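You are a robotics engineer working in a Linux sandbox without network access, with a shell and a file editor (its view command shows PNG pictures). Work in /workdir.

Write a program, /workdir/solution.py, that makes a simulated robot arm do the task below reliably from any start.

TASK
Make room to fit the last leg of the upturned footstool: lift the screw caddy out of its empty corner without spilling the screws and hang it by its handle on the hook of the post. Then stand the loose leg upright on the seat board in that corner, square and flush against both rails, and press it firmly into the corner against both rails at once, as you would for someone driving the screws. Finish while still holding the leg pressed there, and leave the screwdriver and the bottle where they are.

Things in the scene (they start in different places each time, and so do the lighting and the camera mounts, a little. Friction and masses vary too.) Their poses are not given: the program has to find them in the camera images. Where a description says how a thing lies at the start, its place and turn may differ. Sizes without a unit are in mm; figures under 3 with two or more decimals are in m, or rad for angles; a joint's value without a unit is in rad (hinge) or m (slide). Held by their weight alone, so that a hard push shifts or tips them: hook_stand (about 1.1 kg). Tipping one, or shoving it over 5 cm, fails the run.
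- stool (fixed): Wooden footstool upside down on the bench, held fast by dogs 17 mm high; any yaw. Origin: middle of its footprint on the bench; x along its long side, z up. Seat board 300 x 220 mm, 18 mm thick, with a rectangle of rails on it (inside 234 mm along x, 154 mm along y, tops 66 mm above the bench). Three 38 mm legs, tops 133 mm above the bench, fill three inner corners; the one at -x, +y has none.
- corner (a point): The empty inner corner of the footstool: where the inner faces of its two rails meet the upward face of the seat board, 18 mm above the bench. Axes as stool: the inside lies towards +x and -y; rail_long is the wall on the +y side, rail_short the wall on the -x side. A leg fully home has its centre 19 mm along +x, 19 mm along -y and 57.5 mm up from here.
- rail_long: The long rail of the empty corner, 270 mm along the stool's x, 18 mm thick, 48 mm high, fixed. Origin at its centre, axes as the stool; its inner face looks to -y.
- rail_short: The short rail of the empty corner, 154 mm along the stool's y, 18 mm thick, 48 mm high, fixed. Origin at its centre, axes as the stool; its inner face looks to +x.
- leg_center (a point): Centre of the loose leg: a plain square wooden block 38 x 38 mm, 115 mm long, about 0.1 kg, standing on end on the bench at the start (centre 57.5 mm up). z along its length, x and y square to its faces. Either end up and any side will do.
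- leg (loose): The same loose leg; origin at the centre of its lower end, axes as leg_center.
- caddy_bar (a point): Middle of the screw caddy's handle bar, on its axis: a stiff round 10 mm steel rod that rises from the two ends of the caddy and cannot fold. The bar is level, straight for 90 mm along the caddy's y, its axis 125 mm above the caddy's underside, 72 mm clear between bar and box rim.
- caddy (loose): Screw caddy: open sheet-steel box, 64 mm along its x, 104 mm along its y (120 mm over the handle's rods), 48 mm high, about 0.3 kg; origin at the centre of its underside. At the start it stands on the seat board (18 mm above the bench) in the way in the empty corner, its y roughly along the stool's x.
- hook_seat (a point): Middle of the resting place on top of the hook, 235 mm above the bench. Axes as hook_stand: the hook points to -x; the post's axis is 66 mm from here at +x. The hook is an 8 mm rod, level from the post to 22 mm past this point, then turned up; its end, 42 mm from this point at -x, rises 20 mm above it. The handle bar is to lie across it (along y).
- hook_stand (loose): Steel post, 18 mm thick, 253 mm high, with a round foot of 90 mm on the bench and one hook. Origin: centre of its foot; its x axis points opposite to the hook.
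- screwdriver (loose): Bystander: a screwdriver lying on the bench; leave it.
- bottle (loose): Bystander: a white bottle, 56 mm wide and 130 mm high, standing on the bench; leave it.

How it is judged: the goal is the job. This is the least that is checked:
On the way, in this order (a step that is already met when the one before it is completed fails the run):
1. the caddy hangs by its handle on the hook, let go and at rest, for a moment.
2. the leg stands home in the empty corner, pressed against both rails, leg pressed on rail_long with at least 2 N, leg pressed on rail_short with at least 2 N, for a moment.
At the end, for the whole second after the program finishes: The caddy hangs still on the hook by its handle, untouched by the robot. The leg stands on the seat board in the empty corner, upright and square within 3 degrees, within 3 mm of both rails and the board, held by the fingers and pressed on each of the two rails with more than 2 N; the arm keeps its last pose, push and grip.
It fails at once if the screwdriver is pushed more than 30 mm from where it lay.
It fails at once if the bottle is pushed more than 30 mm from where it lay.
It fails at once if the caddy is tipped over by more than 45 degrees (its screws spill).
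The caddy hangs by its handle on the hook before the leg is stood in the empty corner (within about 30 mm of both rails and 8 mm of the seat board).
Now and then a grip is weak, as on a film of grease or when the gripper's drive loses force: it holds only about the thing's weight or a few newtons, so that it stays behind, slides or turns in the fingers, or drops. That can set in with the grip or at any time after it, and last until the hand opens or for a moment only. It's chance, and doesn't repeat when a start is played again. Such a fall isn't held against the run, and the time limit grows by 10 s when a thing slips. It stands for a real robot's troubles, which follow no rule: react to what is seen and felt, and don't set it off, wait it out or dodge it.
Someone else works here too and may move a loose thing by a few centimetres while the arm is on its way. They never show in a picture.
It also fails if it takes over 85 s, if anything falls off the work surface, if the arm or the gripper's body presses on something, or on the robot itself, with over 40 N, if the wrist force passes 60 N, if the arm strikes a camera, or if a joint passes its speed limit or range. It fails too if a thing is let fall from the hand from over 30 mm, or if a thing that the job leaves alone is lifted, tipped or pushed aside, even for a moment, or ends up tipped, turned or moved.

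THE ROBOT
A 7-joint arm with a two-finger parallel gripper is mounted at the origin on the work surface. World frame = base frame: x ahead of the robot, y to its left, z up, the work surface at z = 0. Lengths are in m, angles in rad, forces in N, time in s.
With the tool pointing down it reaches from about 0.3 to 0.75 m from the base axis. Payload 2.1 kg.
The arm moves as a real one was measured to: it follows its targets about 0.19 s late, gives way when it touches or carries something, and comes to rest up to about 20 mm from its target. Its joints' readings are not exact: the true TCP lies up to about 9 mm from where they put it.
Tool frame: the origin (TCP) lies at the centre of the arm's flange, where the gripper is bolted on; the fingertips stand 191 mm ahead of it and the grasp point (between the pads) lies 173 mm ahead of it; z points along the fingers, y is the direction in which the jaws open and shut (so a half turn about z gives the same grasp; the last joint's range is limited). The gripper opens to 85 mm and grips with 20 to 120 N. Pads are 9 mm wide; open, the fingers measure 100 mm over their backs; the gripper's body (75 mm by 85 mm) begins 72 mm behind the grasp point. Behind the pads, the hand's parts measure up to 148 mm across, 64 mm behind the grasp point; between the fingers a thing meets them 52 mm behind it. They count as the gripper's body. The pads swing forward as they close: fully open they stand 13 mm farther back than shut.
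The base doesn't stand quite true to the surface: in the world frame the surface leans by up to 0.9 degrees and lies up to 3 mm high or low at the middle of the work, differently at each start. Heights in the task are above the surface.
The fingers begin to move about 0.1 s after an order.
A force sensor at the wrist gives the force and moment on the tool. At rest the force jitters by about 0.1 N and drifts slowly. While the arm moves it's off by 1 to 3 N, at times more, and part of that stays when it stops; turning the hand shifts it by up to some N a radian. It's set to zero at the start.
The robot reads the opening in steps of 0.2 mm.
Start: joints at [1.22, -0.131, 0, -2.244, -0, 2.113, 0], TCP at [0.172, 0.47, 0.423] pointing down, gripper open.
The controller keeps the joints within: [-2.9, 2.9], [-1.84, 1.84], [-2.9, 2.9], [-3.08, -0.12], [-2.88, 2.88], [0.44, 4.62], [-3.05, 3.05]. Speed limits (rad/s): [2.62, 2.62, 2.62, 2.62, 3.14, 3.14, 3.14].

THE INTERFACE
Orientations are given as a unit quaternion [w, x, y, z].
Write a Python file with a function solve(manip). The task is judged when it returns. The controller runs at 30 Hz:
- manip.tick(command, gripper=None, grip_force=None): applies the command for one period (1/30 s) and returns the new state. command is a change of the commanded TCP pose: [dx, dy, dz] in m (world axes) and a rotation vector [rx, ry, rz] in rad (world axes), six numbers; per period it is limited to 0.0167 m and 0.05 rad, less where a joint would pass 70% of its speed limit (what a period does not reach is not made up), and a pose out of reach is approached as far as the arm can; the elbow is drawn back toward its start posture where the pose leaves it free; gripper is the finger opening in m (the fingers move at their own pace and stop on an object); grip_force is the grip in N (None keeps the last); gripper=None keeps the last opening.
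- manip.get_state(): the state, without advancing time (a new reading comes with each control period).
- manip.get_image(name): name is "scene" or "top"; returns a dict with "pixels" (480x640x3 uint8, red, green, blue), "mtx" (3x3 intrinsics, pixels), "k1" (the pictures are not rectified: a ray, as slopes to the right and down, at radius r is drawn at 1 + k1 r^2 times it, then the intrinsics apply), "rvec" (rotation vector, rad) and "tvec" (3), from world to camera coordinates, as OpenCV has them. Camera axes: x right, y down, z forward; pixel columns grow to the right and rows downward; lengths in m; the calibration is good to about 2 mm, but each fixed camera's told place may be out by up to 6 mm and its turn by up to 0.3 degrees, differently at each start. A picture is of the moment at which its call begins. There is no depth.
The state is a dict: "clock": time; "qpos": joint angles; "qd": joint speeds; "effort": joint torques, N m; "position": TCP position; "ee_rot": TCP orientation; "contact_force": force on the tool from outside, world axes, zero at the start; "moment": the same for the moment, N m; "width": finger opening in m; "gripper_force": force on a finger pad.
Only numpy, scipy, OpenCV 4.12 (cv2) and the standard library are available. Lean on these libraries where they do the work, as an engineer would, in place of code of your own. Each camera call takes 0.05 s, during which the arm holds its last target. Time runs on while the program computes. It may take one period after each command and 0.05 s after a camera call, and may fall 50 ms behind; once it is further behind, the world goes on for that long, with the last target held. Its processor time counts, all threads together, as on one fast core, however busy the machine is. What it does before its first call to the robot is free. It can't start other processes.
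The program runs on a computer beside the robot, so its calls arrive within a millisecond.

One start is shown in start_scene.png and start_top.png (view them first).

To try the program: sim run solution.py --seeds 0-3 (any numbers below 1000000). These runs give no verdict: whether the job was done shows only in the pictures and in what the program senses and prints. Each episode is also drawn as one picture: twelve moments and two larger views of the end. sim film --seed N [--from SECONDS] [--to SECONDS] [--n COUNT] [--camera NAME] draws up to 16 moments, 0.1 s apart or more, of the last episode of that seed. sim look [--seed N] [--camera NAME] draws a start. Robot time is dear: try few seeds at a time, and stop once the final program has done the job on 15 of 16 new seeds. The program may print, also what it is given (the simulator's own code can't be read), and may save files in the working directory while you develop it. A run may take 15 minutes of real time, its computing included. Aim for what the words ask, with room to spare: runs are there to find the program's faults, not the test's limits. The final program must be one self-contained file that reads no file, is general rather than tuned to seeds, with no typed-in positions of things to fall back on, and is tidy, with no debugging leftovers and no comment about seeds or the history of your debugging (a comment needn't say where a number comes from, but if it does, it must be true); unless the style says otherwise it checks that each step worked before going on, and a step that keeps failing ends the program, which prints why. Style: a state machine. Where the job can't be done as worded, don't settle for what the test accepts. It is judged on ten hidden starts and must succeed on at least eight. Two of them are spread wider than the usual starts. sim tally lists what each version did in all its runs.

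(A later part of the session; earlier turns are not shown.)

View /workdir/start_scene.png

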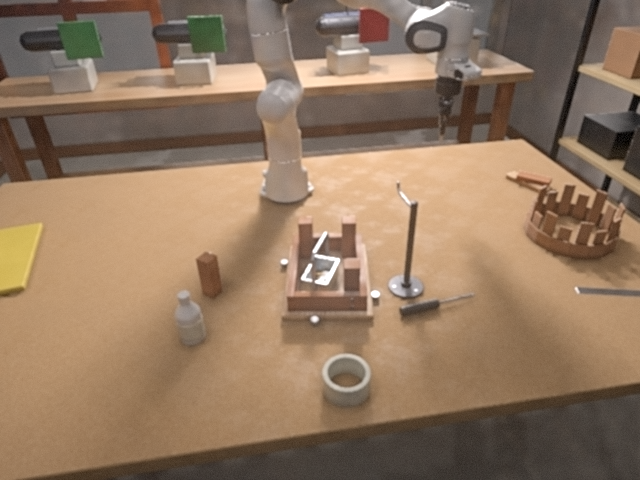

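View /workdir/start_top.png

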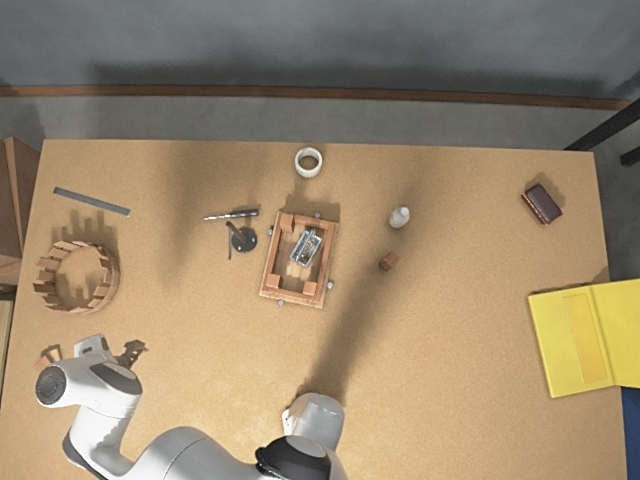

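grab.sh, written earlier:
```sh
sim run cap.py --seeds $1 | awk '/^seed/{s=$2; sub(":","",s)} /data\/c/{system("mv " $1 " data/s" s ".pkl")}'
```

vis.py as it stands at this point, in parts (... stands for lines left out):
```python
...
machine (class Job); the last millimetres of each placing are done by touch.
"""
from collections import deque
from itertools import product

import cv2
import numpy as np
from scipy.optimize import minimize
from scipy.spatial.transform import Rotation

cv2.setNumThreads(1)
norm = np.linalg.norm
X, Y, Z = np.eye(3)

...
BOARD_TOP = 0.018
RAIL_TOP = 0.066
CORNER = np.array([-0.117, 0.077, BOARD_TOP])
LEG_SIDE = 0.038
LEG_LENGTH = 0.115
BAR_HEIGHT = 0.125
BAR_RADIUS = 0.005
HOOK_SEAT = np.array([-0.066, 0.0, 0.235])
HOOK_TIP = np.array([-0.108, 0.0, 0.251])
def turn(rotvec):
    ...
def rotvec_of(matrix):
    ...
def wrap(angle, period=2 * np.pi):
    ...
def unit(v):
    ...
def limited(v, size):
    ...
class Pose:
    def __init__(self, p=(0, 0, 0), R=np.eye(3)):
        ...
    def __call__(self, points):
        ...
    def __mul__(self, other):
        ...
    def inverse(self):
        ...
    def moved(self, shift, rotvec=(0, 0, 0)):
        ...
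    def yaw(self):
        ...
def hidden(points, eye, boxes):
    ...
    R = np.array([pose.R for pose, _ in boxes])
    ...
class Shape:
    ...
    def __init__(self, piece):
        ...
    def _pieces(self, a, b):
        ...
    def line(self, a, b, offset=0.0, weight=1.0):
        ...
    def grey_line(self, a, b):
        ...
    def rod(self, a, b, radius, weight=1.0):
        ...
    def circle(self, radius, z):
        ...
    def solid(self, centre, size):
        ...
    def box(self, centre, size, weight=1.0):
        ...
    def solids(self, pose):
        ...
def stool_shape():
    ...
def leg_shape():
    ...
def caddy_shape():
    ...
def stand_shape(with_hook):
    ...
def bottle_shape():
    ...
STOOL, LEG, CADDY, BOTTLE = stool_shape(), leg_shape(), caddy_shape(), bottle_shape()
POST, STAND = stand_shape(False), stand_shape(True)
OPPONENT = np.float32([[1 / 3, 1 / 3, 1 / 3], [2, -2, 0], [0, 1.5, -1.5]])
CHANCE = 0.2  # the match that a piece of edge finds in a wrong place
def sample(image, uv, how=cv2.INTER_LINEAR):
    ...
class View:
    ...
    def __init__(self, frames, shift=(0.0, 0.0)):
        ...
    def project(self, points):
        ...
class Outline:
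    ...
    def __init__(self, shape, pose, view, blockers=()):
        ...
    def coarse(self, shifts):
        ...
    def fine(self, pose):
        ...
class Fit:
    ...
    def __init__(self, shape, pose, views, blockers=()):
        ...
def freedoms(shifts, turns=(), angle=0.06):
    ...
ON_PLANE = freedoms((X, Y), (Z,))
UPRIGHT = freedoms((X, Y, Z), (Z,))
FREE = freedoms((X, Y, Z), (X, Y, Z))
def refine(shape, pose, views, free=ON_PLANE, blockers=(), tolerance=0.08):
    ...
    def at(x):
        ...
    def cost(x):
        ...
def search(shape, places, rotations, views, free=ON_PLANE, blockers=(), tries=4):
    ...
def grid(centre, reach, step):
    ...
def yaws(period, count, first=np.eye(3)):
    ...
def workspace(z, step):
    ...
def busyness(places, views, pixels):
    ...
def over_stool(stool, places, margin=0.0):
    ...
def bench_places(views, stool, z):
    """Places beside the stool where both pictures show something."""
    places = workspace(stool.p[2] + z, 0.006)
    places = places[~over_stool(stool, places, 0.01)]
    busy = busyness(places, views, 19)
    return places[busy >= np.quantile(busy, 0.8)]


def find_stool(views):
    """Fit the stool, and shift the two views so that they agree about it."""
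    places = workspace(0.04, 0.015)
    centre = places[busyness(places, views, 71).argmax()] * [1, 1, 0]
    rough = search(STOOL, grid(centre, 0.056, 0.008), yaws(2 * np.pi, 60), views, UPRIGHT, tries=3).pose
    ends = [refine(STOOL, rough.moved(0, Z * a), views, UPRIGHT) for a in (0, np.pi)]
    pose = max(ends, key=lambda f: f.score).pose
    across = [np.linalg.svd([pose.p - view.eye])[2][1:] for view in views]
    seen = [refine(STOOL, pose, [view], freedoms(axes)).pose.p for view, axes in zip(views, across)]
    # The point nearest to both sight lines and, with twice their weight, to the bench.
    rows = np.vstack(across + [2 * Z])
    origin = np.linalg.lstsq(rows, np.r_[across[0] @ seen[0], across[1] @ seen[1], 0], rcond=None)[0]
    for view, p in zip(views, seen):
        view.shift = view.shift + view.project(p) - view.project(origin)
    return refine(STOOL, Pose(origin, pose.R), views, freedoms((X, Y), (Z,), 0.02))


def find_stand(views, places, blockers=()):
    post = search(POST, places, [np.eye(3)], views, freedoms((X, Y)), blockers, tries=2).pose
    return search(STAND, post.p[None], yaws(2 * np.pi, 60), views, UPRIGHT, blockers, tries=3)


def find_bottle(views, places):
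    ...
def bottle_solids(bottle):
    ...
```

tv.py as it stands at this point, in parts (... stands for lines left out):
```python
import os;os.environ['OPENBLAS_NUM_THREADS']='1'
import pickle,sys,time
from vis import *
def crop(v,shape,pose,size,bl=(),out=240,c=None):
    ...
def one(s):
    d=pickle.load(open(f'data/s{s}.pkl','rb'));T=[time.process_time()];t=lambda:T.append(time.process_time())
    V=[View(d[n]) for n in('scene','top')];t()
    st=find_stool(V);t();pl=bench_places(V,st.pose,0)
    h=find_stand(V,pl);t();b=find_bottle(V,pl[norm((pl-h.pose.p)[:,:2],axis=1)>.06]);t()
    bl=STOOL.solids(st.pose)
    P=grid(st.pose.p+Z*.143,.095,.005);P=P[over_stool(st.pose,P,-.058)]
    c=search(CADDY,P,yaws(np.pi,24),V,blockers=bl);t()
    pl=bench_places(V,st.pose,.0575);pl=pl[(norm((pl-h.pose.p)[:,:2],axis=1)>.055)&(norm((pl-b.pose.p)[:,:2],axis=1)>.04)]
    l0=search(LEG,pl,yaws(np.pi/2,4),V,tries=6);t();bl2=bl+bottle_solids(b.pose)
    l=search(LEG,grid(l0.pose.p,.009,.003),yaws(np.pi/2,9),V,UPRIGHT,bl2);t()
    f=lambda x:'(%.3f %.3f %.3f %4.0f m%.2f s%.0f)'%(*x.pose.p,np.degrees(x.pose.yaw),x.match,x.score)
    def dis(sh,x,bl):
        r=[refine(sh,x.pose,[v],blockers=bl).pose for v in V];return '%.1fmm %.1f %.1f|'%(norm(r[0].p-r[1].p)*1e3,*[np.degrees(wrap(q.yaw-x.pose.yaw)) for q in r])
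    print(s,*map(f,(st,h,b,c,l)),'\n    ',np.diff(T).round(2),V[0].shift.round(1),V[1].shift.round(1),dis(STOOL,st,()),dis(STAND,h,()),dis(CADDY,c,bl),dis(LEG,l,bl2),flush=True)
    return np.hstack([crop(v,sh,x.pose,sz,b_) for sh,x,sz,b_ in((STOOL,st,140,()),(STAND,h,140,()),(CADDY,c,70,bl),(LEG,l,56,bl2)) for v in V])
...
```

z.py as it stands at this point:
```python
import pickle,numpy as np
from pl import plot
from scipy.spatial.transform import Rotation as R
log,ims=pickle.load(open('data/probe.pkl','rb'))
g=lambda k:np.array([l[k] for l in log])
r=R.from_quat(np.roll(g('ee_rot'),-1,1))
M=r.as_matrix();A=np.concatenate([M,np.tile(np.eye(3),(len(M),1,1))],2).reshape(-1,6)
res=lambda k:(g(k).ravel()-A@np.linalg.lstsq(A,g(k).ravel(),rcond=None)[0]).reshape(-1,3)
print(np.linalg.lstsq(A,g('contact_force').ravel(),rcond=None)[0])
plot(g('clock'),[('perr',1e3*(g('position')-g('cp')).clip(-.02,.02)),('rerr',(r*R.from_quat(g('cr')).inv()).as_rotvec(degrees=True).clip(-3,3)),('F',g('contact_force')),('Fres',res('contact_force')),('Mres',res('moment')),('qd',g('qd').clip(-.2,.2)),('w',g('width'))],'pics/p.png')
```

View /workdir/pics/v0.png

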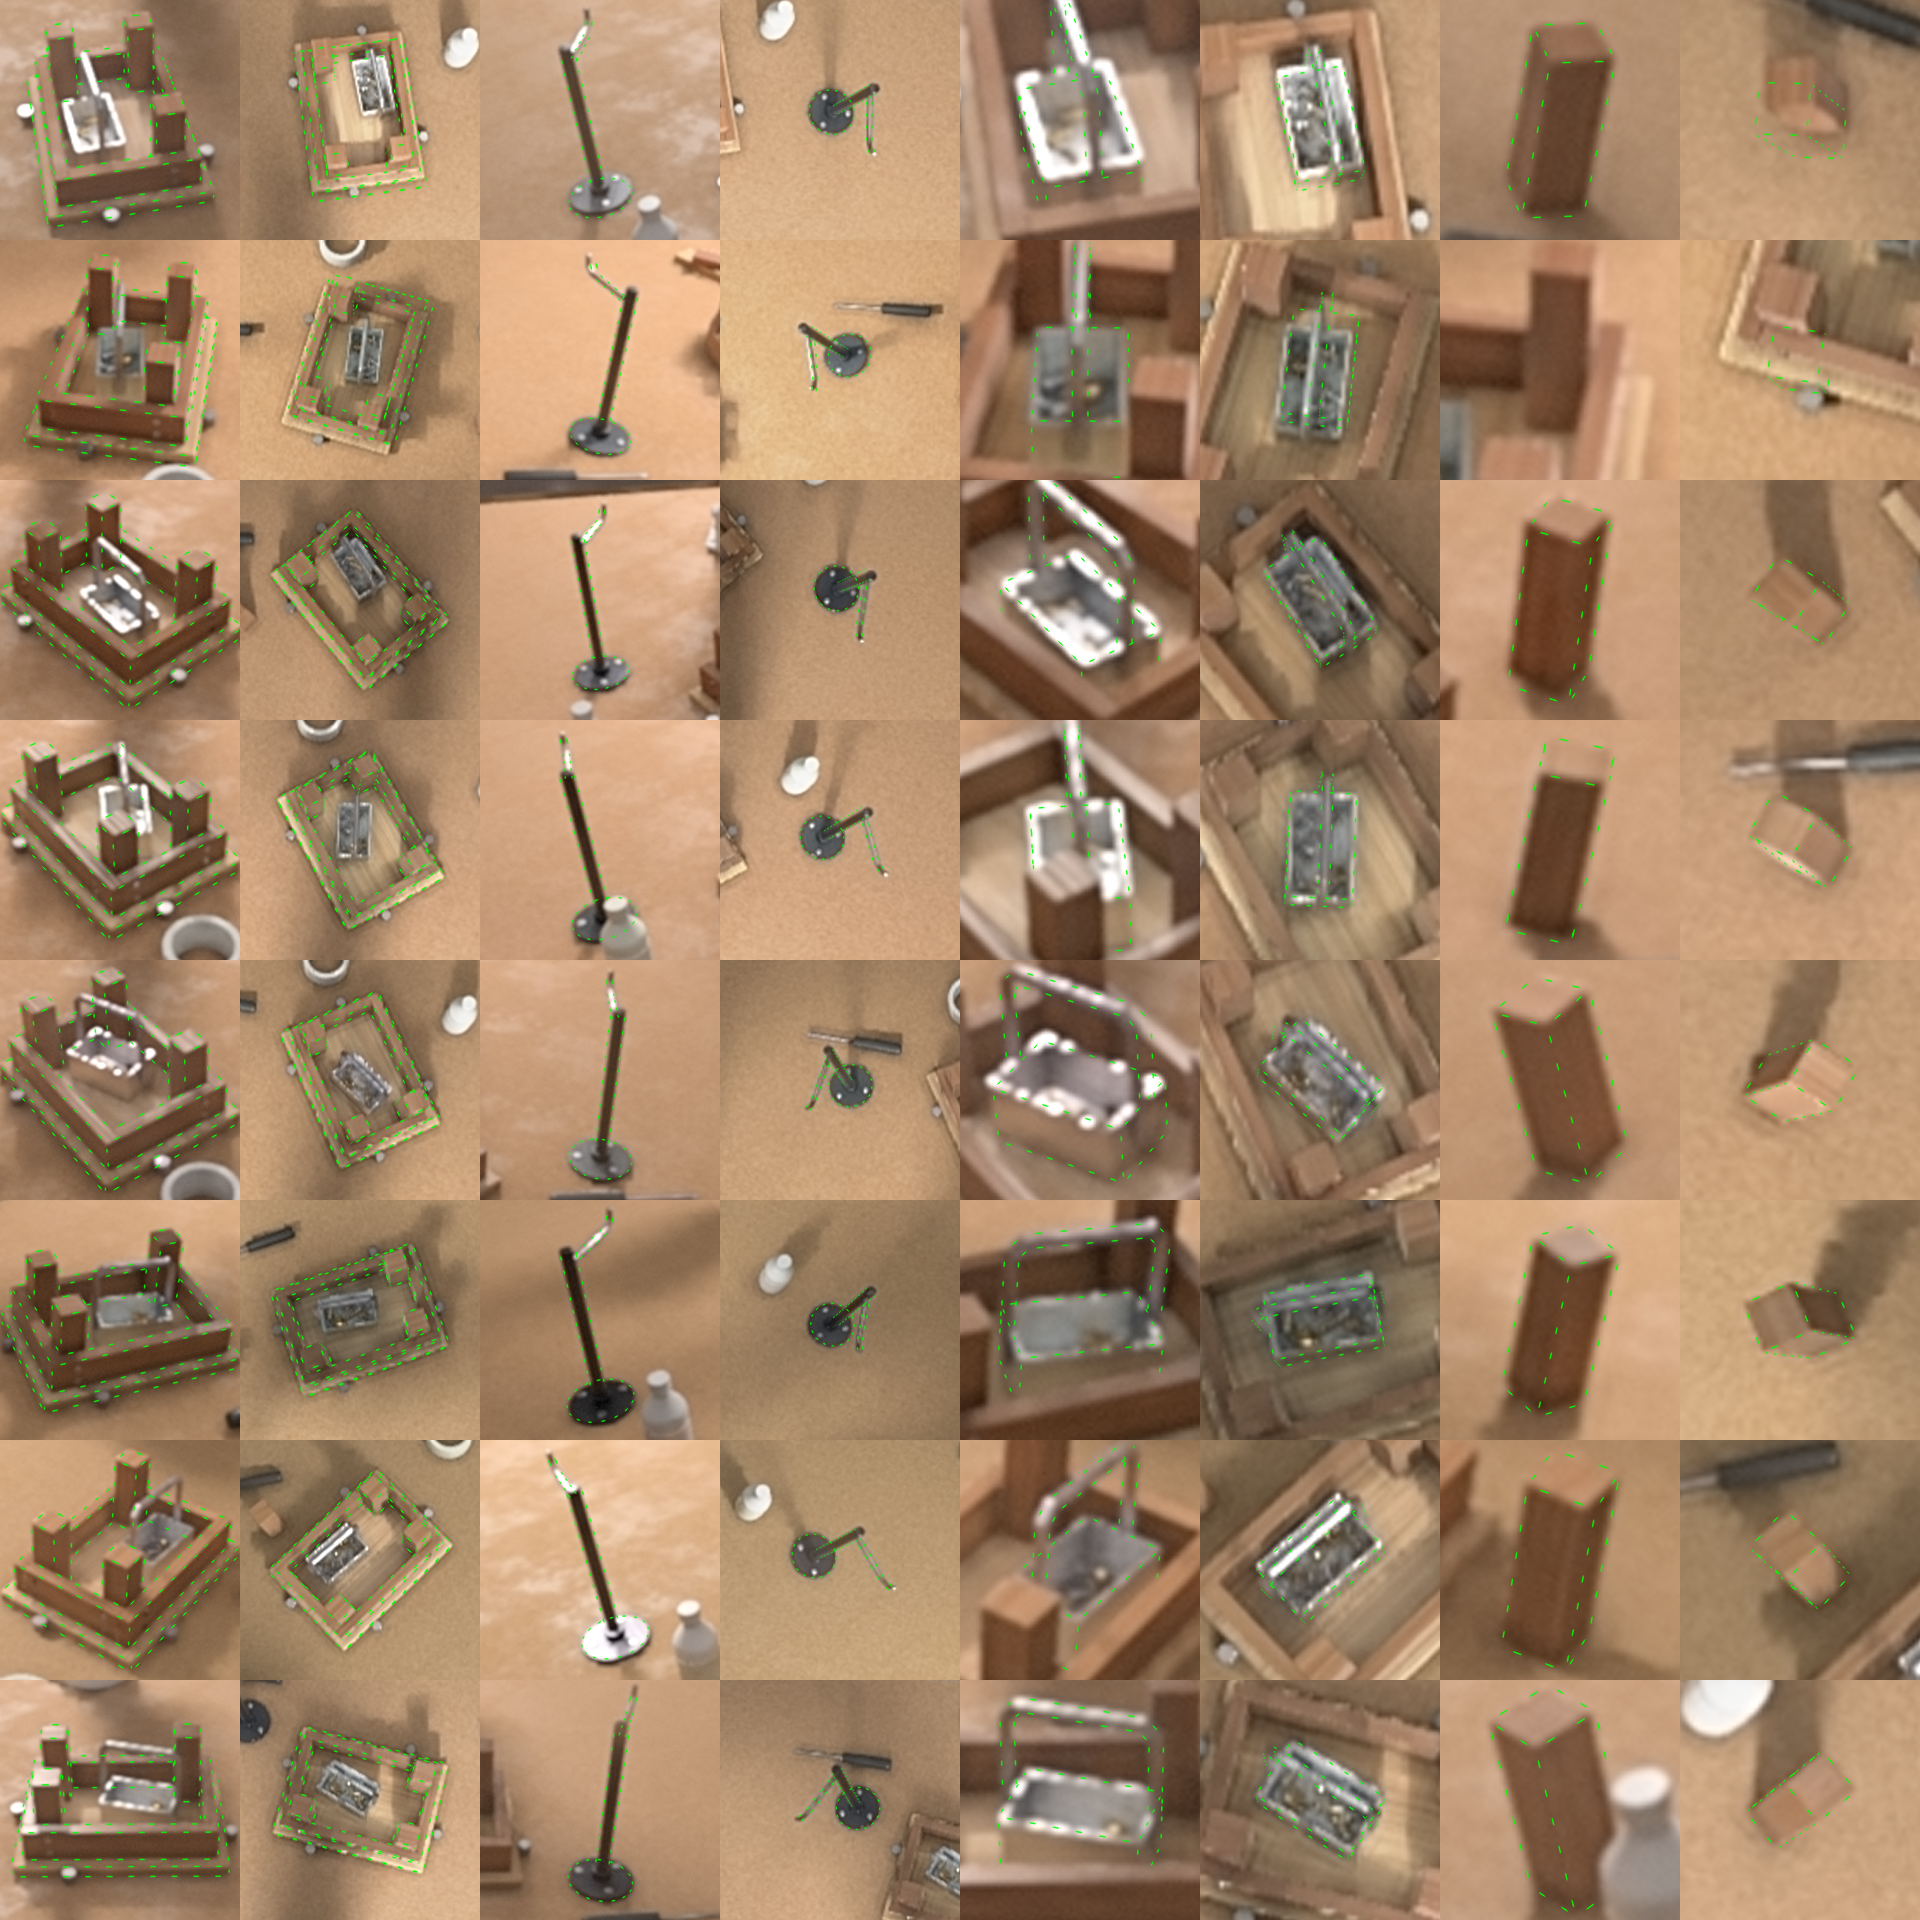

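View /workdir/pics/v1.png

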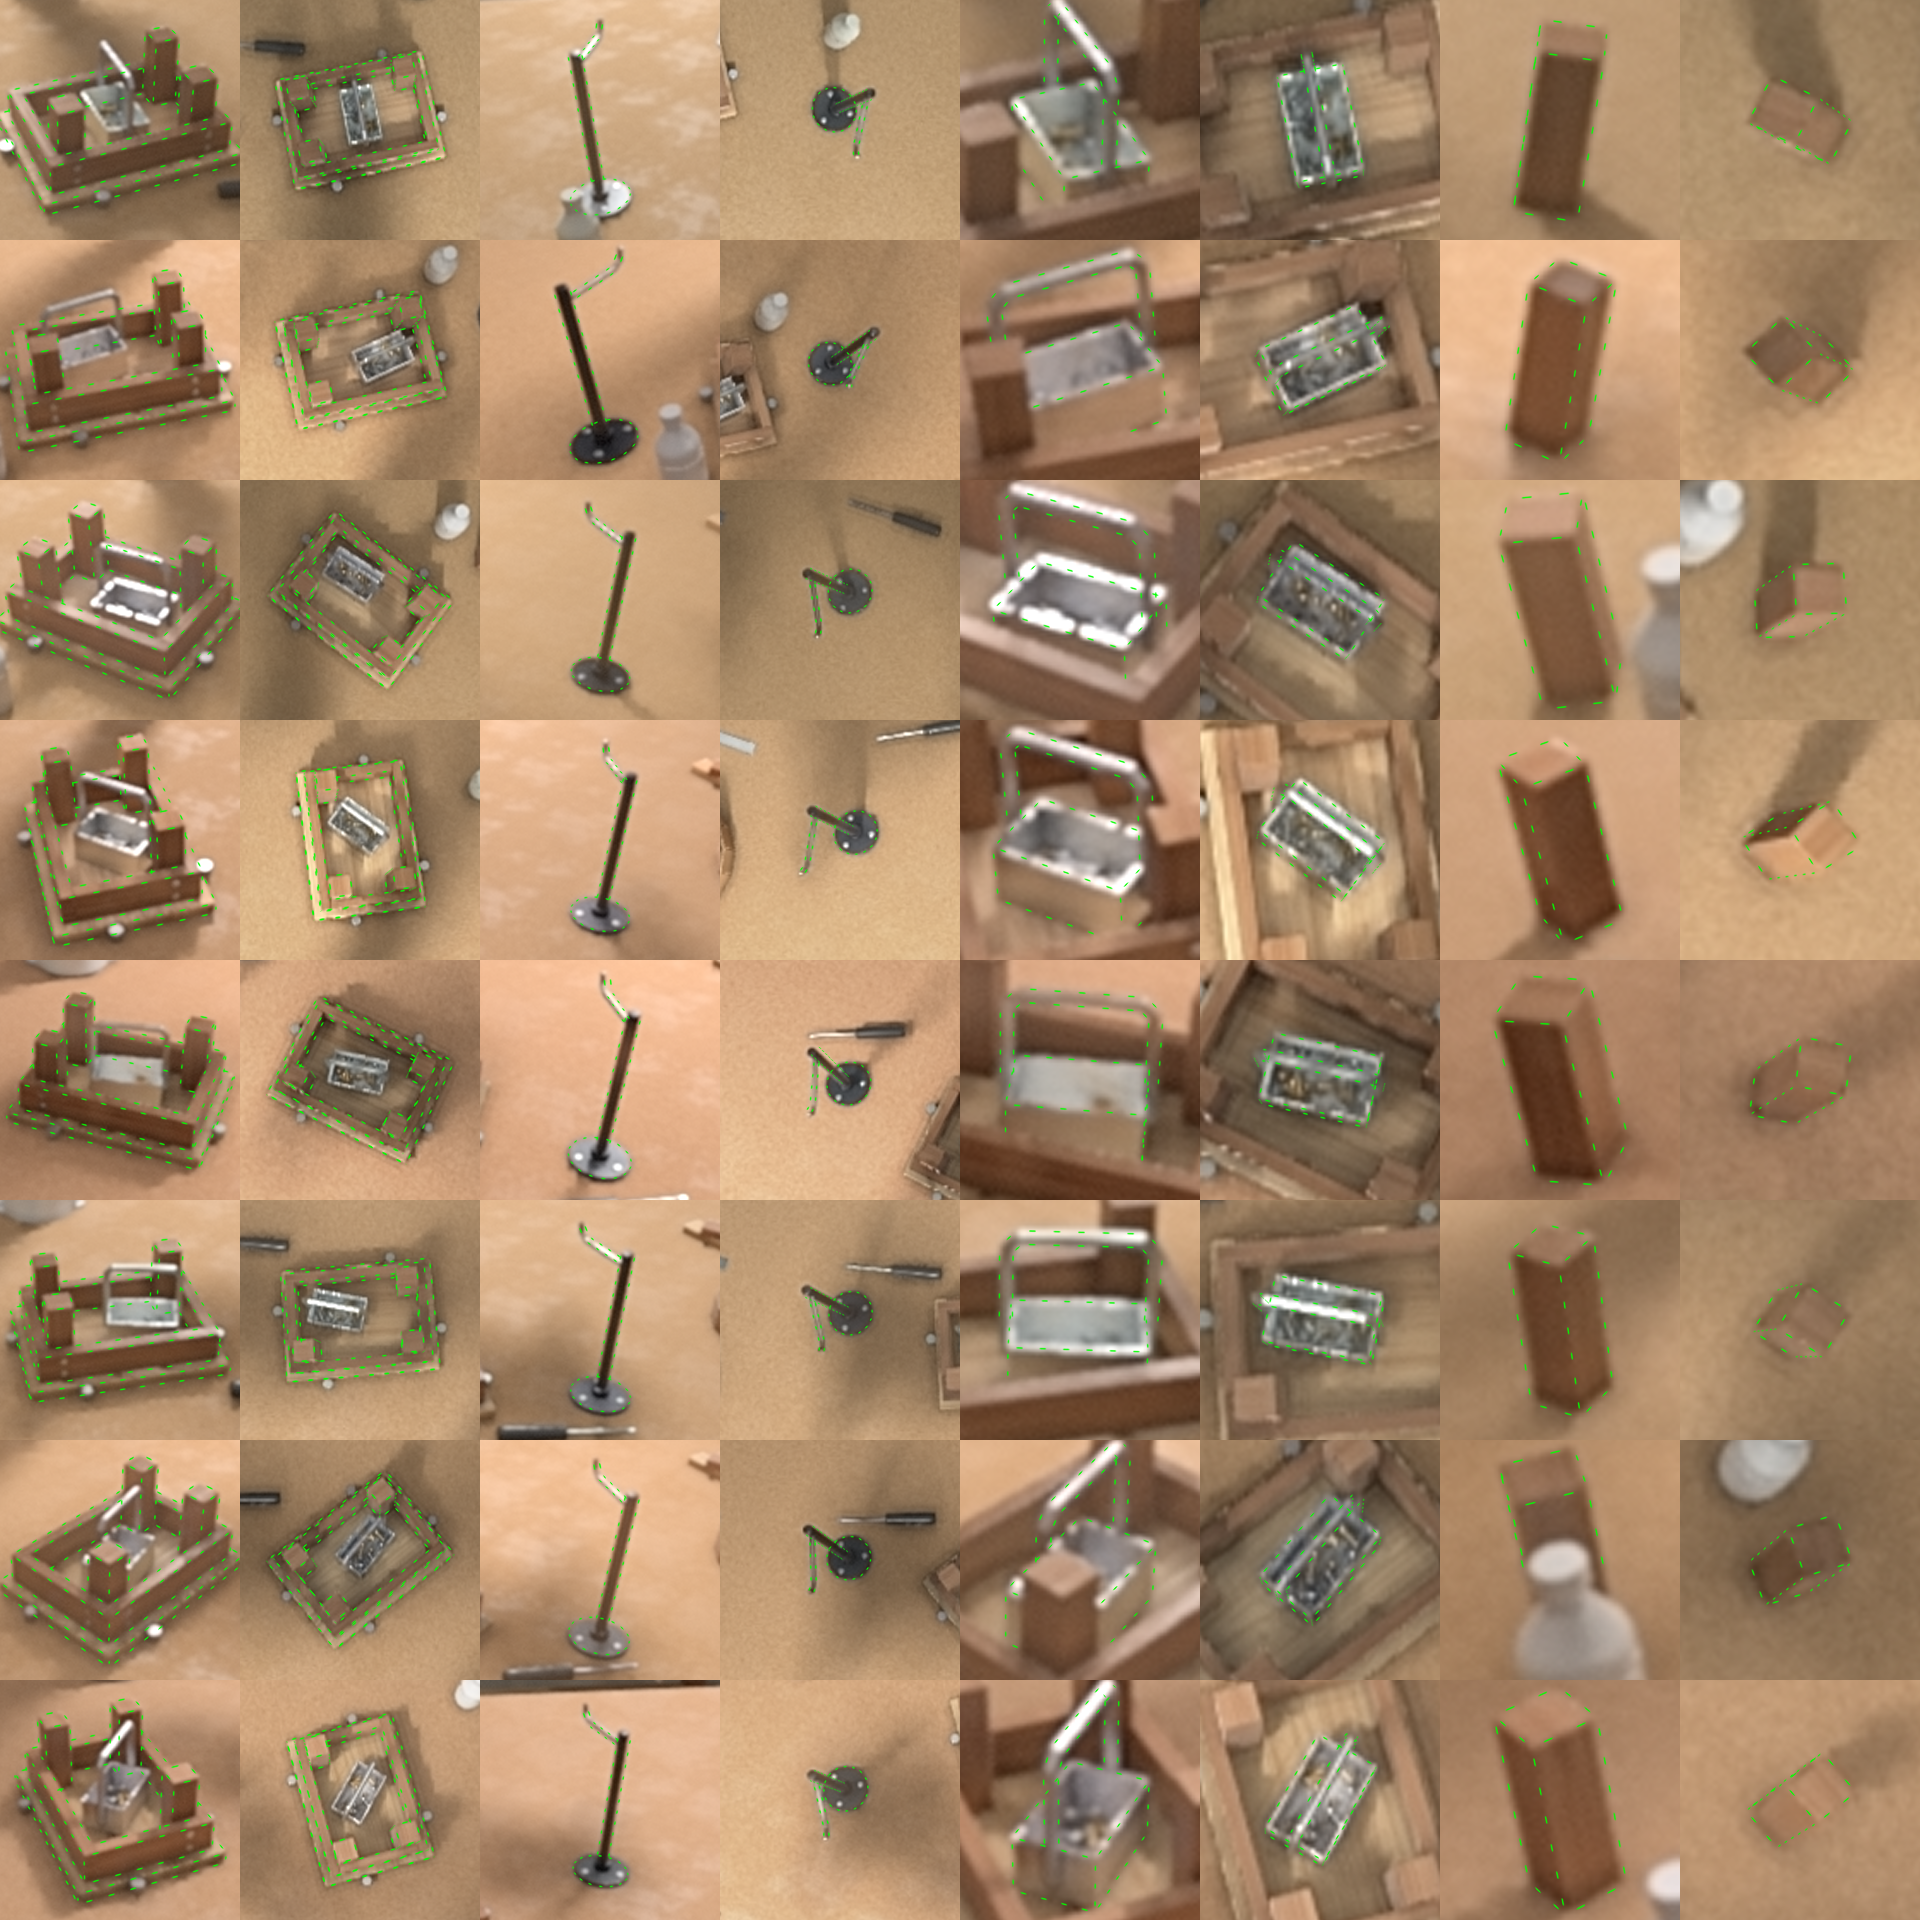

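```bash
cd /workdir; python3 - <<'E'
s=open('vis.py').read()
a=s.index('def find_stool');b=s.index('def find_stand')
s=s[:a]+'''def across_sight(view, point):
    """Two directions square to the line of sight."""
    return np.linalg.svd([point - view.eye])[2][1:]


def slide_over(shape, pose, view, reach, blockers=()):
    """Fit a shape to a single view by sliding it across the line of sight."""
    axes = across_sight(view, pose.p)
    outline = Outline(shape, pose, view, blockers)
    best = max((Pose(pose.p + d[:2] @ axes, pose.R) for d in grid(0, reach, 0.003)), key=outline.fine)
    return refine(shape, best, [view], freedoms(axes, (Z,), 0.02), blockers)


def find_stool(views):
    """Fit the stool, and shift the two views so that they agree about it."""
    places = workspace(0.04, 0.015)
    centre = places[busyness(places, views, 71).argmax()] * [1, 1, 0]
    rough = search(STOOL, grid(centre, 0.08, 0.006), yaws(2 * np.pi, 72), views, UPRIGHT, tries=3).pose
    ends = [[slide_over(STOOL, rough.moved(0, Z * a), view, 0.024) for view in views] for a in (0, np.pi)]
    seen = [fit.pose for fit in max(ends, key=lambda fits: sum(f.score for f in fits))]
    # The point nearest to both sight lines and, with twice their weight, to the bench.
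    across = [across_sight(view, rough.p) for view in views]
    sides = np.r_[across[0] @ seen[0].p, across[1] @ seen[1].p, 0]
    origin = np.linalg.lstsq(np.vstack(across + [2 * Z]), sides, rcond=None)[0]
    for view, pose in zip(views, seen):
        view.shift = view.shift + view.project(pose.p) - view.project(origin)
    return refine(STOOL, Pose(origin, seen[0].R), views, freedoms((X, Y), (Z,), 0.02))


def polish_leg(pose, views, turns=(Z,), blockers=()):
    """Sharpen the leg's turn by drawing its faces, blurred, and matching them to the pixels."""
    half = np.array([LEG_SIDE, LEG_SIDE, LEG_LENGTH]) / 2
    faces = [half * np.roll([[s, -1, -s], [s, 1, -s], [s, 1, s], [s, -1, s]], axis, 1)
             for axis, s in product(range(3), (-1, 1))]

    def matcher(view):
        facing = [f for f in faces if f.mean(0) @ (pose.inverse()(view.eye) - f.mean(0)) > 0]
        corners = view.project(pose(np.vstack(faces)))
        low, high = corners.min(0).astype(int) - 7, corners.max(0).astype(int) + 9
        pixels = np.stack(np.meshgrid(*map(np.arange, low, high)), -1).astype(float)
        light = (np.maximum(sample(view.rgb, pixels) - 12, 1).astype(float) / 255) ** 2.2

        def cover(at, shift):
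            layers = []
            for face in facing:
                uv = view.project(at(face)) + shift
                inward = unit(np.roll(uv, -1, 0) - uv)[:, ::-1] * [1, -1]
                inside = np.clip(pixels @ inward.T - (uv * inward).sum(1) + 0.5, 0, 1)
                layers.append(np.maximum(inside[..., :2] + inside[..., 2:] - 1, 0).prod(-1))
            return np.stack(layers, -1)

        blocked = np.zeros(pixels.shape[:2], np.uint8)
        for at, size in blockers:
            if norm(at.p - view.eye) < norm(pose.p - view.eye):
                uv = view.project(at(size * list(product((-1, 1), repeat=3)))) - low
                cv2.fillConvexPoly(blocked, cv2.convexHull(uv.round().astype(np.int32)), 1)
        clear = cv2.dilate(blocked, np.ones((5, 5))) == 0
        outside = cv2.distanceTransform(np.uint8(cover(pose, 0).sum(-1) < 0.5), cv2.DIST_L2, 5)
        ring = np.float64((outside > 2.9) & clear)[..., None] * np.ones(3)
        backdrop = cv2.GaussianBlur(light * ring, (25, 25), 1.5) / (cv2.GaussianBlur(ring, (25, 25), 1.5) + 1e-30)
        used = (outside < 3) & clear
        seen, backdrop = light[used], backdrop[used]
        ramp = np.c_[np.ones(used.sum()), (pixels[used] - corners.mean(0)) / 60]

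        def errors(at, x):
            layers = cv2.GaussianBlur(cover(at, x[:2]), (7, 7), x[2]).reshape(*used.shape, -1)[used]
            basis = (layers[:, :, None] * ramp[:, None]).reshape(len(seen), 3 * len(facing))
            rest = seen - (1 - layers.sum(1, keepdims=True)) * backdrop
            colours = np.linalg.solve(basis.T @ basis + 0.02 * np.eye(basis.shape[1]), basis.T @ rest)
            return ((rest - basis @ colours) / np.sqrt(seen)).ravel()

        return errors

    matchers, n = [matcher(view) for view in views], len(turns)

    def all_errors(x):
        at = pose.moved(0, 0.05 * x[:n] @ np.array(turns))
        return np.concatenate([m(at, v) for m, v in zip(matchers, x[n:].reshape(-1, 3))] + [0.005 * x])

    # Besides the turn, each view has its own small shift and blur.
    start, low, high = (np.r_[[a] * n, b * len(views)] for a, b in
                        ((0, [0, 0, 0.7]), (-6, [-3, -3, 0.3]), (6, [3, 3, 1.5])))
    x = least_squares(all_errors, start, bounds=(low, high), loss="soft_l1", f_scale=0.015,
                      ftol=1e-4, max_nfev=20).x
    return pose.moved(0, 0.05 * x[:n] @ np.array(turns))


'''+s[b:]
s=s.replace('import minimize','import least_squares, minimize')
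open('vis.py','w').write(s)
t=open('tv.py').read()
t=t.replace("    f=lambda x:","    y0=l.pose.yaw;l.pose=polish_leg(l.pose,V,blockers=bl2);t();pol=np.degrees([wrap(y-l.pose.yaw) for y in [y0]+[polish_leg(l.pose.moved(0,Z*a),[v],blockers=bl2).yaw for v in V for a in(-.05,.05)]]).round(1)\n    f=lambda x:").replace("dis(LEG,l,bl2),","pol,")
t=t.replace("*map(f,(st,h,b,c,l)),'\\n    ',np.diff(T).round(2)","*['m%.2f s%.0f'%(x.match,x.score) for x in (st,h,b,c)],f(l),round(T[-1]-T[0],2)")
open('tv.py','w').write(t)
E
bash grab.sh 16-31; python3 tv.py 0 32 | sort -n
cat > z.py <<'E'
import pickle,numpy as np
from scipy.signal import lfilter
log,ims=pickle.load(open('data/probe.pkl','rb'))
g=lambda k:np.array([l[k] for l in log]);c=g('cp')-g('cp')[0];p=g('position')-g('cp')[0]
r=[]
for d in range(6):
  for t1 in np.arange(.01,.22,.01):
   for t2 in (.001,.03,.05,.07):
    y=np.vstack([np.zeros((d,3)),c])[:len(c)]
    for t in(t1,t2): a=np.exp(-1/30/t);y=lfilter([1-a],[1,-a],y,axis=0)
    r.append((np.std(np.diff(y-p,axis=0))*1e3,d,t1,t2))
print(np.array(sorted(r)[:8]).round(3))
E
python3 z.py
```

View /workdir/pics/v2.png

```text
0 m0.52 s96 m0.58 s55 m0.80 s46 m0.71 s94 (0.567 0.305 0.064   -5 m0.55 s17) 1.29 [-0.3 -2.9] [-0.1 -1.4] 2.4mm 0.1 -0.2| 2.8mm -0.5 -1.3| 6.7mm -2.8 -1.7| [ 3.5 -0.3 -0.4  3.7  4.1]
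1 m0.55 s103 m0.59 s56 m0.84 s49 m0.71 s84 (0.451 -0.234 0.057   17 m0.52 s13) 1.34 [-1.9  2.3] [-1.5  0.9] 0.5mm 0.1 -0.1| 1.1mm 0.0 -0.1| 2.5mm -1.6 -1.6| [-10.   -7.8  -7.8 -11.   -7.9]
2 m0.58 s113 m0.61 s57 m0.79 s46 m0.68 s86 (0.546 0.269 0.058   50 m0.53 s15) 1.3 [ 0.4 -0.5] [ 0.3 -0.2] 0.2mm -0.0 0.0| 0.7mm -0.0 -0.3| 5.8mm -0.1 1.0| [ 3.8  0.1  0.2 -9.1 -9.2]
3 m0.55 s104 m0.55 s50 m0.77 s44 m0.70 s80 (0.596 0.356 0.056   70 m0.56 s16) 1.32 [0.6 0.7] [0.4 0.4] 0.1mm 0.2 -0.3| 3.9mm -0.2 -0.2| 4.7mm 0.5 0.1| [-7.5 -4.6 -4.5 -4.2 -3.4]
4 m0.53 s100 m0.58 s53 m0.79 s45 m0.63 s82 (0.480 -0.400 0.058   67 m0.50 s14) 1.31 [ 0. -1.] [ 0.1 -0.4] 0.2mm 0.0 -0.2| 2.2mm -0.3 -0.9| 1.9mm 1.1 -1.4| [-4.1 13.9 13.8 -1.8 -1.9]
5 m0.53 s96 m0.59 s57 m0.79 s45 m0.65 s81 (0.439 0.394 0.063   18 m0.58 s19) 1.31 [-0.4  0.1] [-0.3  0. ] 0.3mm 0.0 -0.0| 6.0mm 1.0 1.0| 2.8mm 4.0 -0.6| [  0.1 -20.1  20.1   0.9   0.8]
6 m0.55 s104 m0.57 s53 m0.70 s38 m0.65 s73 (0.647 0.283 0.056   47 m0.51 s15) 1.34 [0.1 0.5] [0.  0.2] 0.5mm 0.1 -0.1| 0.4mm -0.2 0.1| 6.0mm -0.6 0.1| [ 4.3  0.1  0.1 -4.1  4. ]
7 m0.54 s96 m0.55 s49 m0.77 s44 m0.66 s83 (0.592 -0.329 0.054   37 m0.48 s12) 1.33 [ 0.9 -1.1] [ 0.8 -0.3] 0.2mm 0.2 0.0| 0.4mm 0.0 0.4| 6.1mm 2.2 1.4| [ 0.3 -0.1 -0.1  0.1  4.1]
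8 m0.54 s100 m0.58 s54 m0.68 s37 m0.73 s89 (0.535 0.342 0.056   68 m0.58 s18) 1.3 [0.5 1.9] [0.2 0.9] 0.5mm 0.1 0.2| 2.1mm 0.2 -0.6| 1.3mm 0.7 0.5| [-1.3 -2.4  1.1  1.5  1.6]
9 m0.51 s89 m0.59 s57 m0.77 s44 m0.67 s77 (0.498 0.357 0.057   49 m0.55 s17) 1.31 [ 0.1 -1.3] [ 0.1 -0.6] 0.3mm -0.0 -0.1| 1.3mm 0.3 -0.3| 4.2mm 2.7 0.0| [-5.9  0.3  0.1 -9.1 -8.4]
10 m0.50 s89 m0.57 s53 m0.71 s39 m0.68 s82 (0.599 -0.357 0.054    5 m0.54 s16) 1.33 [1.1 0.4] [0.8 0.2] 0.8mm 0.2 0.1| 4.3mm -0.6 -0.8| 5.3mm -1.1 -0.1| [-1.6  0.2  0.  -1.2 -1.5]
11 m0.59 s115 m0.56 s51 m0.77 s44 m0.69 s86 (0.423 -0.414 0.058   39 m0.56 s17) 1.37 [-0.9  1. ] [-0.8  0.4] 0.2mm -0.1 0.0| 1.5mm -0.6 -0.4| 1.1mm 0.3 -0.3| [-6.3 -1.  -1.  10.  10.4]
12 m0.52 s93 m0.58 s55 m0.79 s46 m0.68 s87 (0.588 -0.389 0.061  -13 m0.52 s16) 1.34 [-0.4  1.7] [-0.4  0.8] 1.0mm -0.4 0.3| 4.3mm -2.9 1.1| 0.9mm -0.0 0.2| [ 2.2 -0.6 -0.1  0.9  2.2]
13 m0.51 s92 m0.57 s54 m0.80 s46 m0.73 s90 (0.390 -0.220 0.058   55 m0.48 s13) 1.34 [-0.6 -0.5] [-0.4 -0.3] 0.6mm 0.3 -0.1| 3.4mm 0.6 0.4| 7.3mm 0.9 0.5| [ 3.   5.7  6.9 -2.5 -2.2]
14 m0.51 s92 m0.57 s53 m0.77 s44 m0.69 s79 (0.621 -0.333 0.058   20 m0.52 s11) 1.3 [-0.4  0.3] [-0.3  0.1] 0.2mm -0.2 0.4| 2.1mm -0.2 -0.2| 3.9mm -1.0 -1.1| [-1.2 -0.1 -0.2  2.7  3.4]
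15 m0.51 s93 m0.54 s48 m0.82 s48 m0.69 s91 (0.562 -0.344 0.054   34 m0.49 s14) 1.34 [-0.4  1.6] [-0.4  0.7] 0.0mm 0.0 0.0| 2.2mm -0.3 1.5| 1.6mm 0.3 -0.4| [ 4.  -0.1 -0.2 -4.1  5.1]
16 m0.57 s112 m0.62 s59 m0.81 s47 m0.70 s91 (0.451 -0.282 0.058    7 m0.48 s11) 1.26 [2.5 1.1] [1.6 0.7] 1.5mm -0.4 -0.4| 1.2mm -0.7 0.7| 0.9mm 1.0 -2.3| [ -1.5  -0.  -12.1  -6.7  -5.7]
17 m0.54 s103 m0.54 s49 m0.77 s44 m0.70 s85 (0.394 -0.211 0.053   71 m0.53 s14) 1.25 [-1.3  2.2] [-1.  1.] 1.1mm -0.1 -0.0| 1.1mm -0.8 0.7| 5.9mm 1.2 0.1| [-6.   0.2  0.3 -8.9 -8.8]
18 m0.54 s96 m0.59 s56 m0.78 s45 m0.66 s84 (0.471 -0.390 0.052   26 m0.52 s14) 1.25 [0.4 1. ] [0.2 0.5] 0.2mm -0.2 0.2| 2.7mm -0.4 -0.1| 2.6mm -0.1 -1.3| [-3.5 -0.   0.  -0.6  2.7]
19 m0.53 s100 m0.60 s54 m0.79 s45 m0.68 s91 (0.522 -0.318 0.057  -10 m0.51 s12) 1.25 [-1.1 -1.6] [-0.8 -0.8] 0.1mm -0.2 0.4| 1.7mm 0.0 -0.3| 7.7mm -0.2 0.3| [-1.6  0.6  0.5 -7.8 -6.4]
20 m0.54 s96 m0.54 s48 m0.81 s47 m0.74 s93 (0.477 0.386 0.052   43 m0.51 s14) 1.31 [0.6 0.4] [0.4 0.3] 0.2mm -0.2 0.2| 1.6mm -0.2 -0.4| 2.5mm -2.1 0.4| [ -4.2   0.3   0.2 -10.3  -9.6]
21 m0.53 s95 m0.59 s54 m0.72 s40 m0.63 s78 (0.624 0.360 0.058   70 m0.54 s16) 1.29 [-1.2 -1.5] [-0.9 -0.7] 0.5mm -0.2 0.3| 2.4mm 0.1 -1.0| 4.5mm 1.3 2.5| [-3.8 -0.1 -0.1  1.2  1.3]
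22 m0.52 s93 m0.60 s55 m0.72 s40 m0.72 s84 (0.638 -0.306 0.060   28 m0.57 s18) 1.29 [ 1.5 -0.1] [1.1 0. ] 0.4mm 0.0 -0.2| 2.5mm 0.7 0.1| 2.1mm -1.6 0.3| [ 0.  -1.3 -1.3  2.2  2.2]
23 m0.57 s107 m0.60 s56 m0.66 s36 m0.73 s93 (0.562 -0.277 0.060   10 m0.55 s15) 1.25 [ 1.8 -0.7] [ 1.4 -0.3] 0.8mm -0.1 -0.0| 0.9mm 0.0 0.4| 2.5mm 0.0 0.1| [ 1.8 -0.9  1.5 -0.2 -0.1]
24 m0.55 s96 m0.55 s49 m0.75 s43 m0.70 s91 (0.496 0.275 0.059   25 m0.59 s18) 1.34 [-1.3  1.3] [-1.   0.5] 0.2mm 0.1 0.0| 1.2mm 0.7 -0.2| 1.0mm -0.1 0.1| [  0.1 -20.1  19.2  -0.3  -0.3]
25 m0.51 s96 m0.53 s47 m0.76 s43 m0.69 s87 (0.536 0.228 0.056    9 m0.50 s14) 1.38 [-0.3  1.6] [-0.3  0.7] 2.5mm 0.1 0.5| 1.7mm -0.3 -0.4| 6.5mm -0.8 -1.6| [11.8 -0.8 -0.7 14.2 14.3]
26 m0.53 s93 m0.60 s56 m0.77 s44 m0.66 s85 (0.469 -0.432 0.056   82 m0.55 s17) 1.36 [1.2 2.5] [0.6 1.3] 1.2mm 0.2 -0.1| 0.8mm 0.1 -0.6| 5.9mm -0.6 -0.6| [ -8.8   1.5   1.4 -10.4 -10.1]
27 m0.58 s115 m0.59 s54 m0.77 s44 m0.74 s99 (0.445 -0.195 0.051   38 m0.50 s10) 1.38 [ 1.1 -0. ] [0.8 0. ] 0.6mm 0.1 -0.0| 4.1mm 0.5 1.3| 1.4mm -1.0 0.1| [ 9.7 -7.2 -7.2  6.5  6.6]
28 m0.55 s99 m0.57 s53 m0.74 s42 m0.69 s91 (0.670 -0.236 0.058   34 m0.55 s17) 1.3 [ 0.2 -0. ] [0.1 0. ] 0.1mm -0.2 0.1| 3.5mm -2.5 -0.4| 0.9mm 0.2 0.0| [ 1.8 -0.5 -0.6  4.7  4.6]
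29 m0.55 s103 m0.61 s57 m0.78 s45 m0.69 s90 (0.495 -0.424 0.061   43 m0.56 s18) 1.29 [-0.6  0.9] [-0.5  0.4] 0.0mm -0.5 0.5| 9.1mm -4.8 0.2| 6.3mm -4.7 0.3| [ 3.8 -0.6 -0.6 12.2 12.2]
30 m0.57 s108 m0.60 s57 m0.81 s47 m0.66 s86 (0.480 0.440 0.051   57 m0.65 s22) 1.36 [1.  1.5] [0.6 0.7] 0.5mm -0.5 0.0| 1.3mm -0.1 0.1| 0.4mm 0.3 -0.4| [ 3.4 -3.5 -3.2 -3.  -3. ]
31 m0.49 s79 m0.60 s56 m0.75 s43 m0.68 s90 (0.568 -0.319 0.054   41 m0.51 s14) 1.31 [-1.2 -2.7] [-0.8 -1.3] 1.7mm 0.1 0.1| 1.5mm -0.2 0.7| 2.2mm 0.5 -0.7| [-1.4 -2.3 -2.4 11.3  8.5]
[[2.73e-01 5.00e+00 4.00e-02 3.00e-02]
 [2.74e-01 5.00e+00 2.00e-02 5.00e-02]
 [2.75e-01 5.00e+00 1.00e-02 5.00e-02]
 [2.75e-01 5.00e+00 6.00e-02 1.00e-03]
 [2.75e-01 5.00e+00 5.00e-02 1.00e-03]
 [2.75e-01 5.00e+00 3.00e-02 3.00e-02]
 [2.77e-01 5.00e+00 3.00e-02 5.00e-02]
 [2.77e-01 5.00e+00 5.00e-02 3.00e-02]]
```

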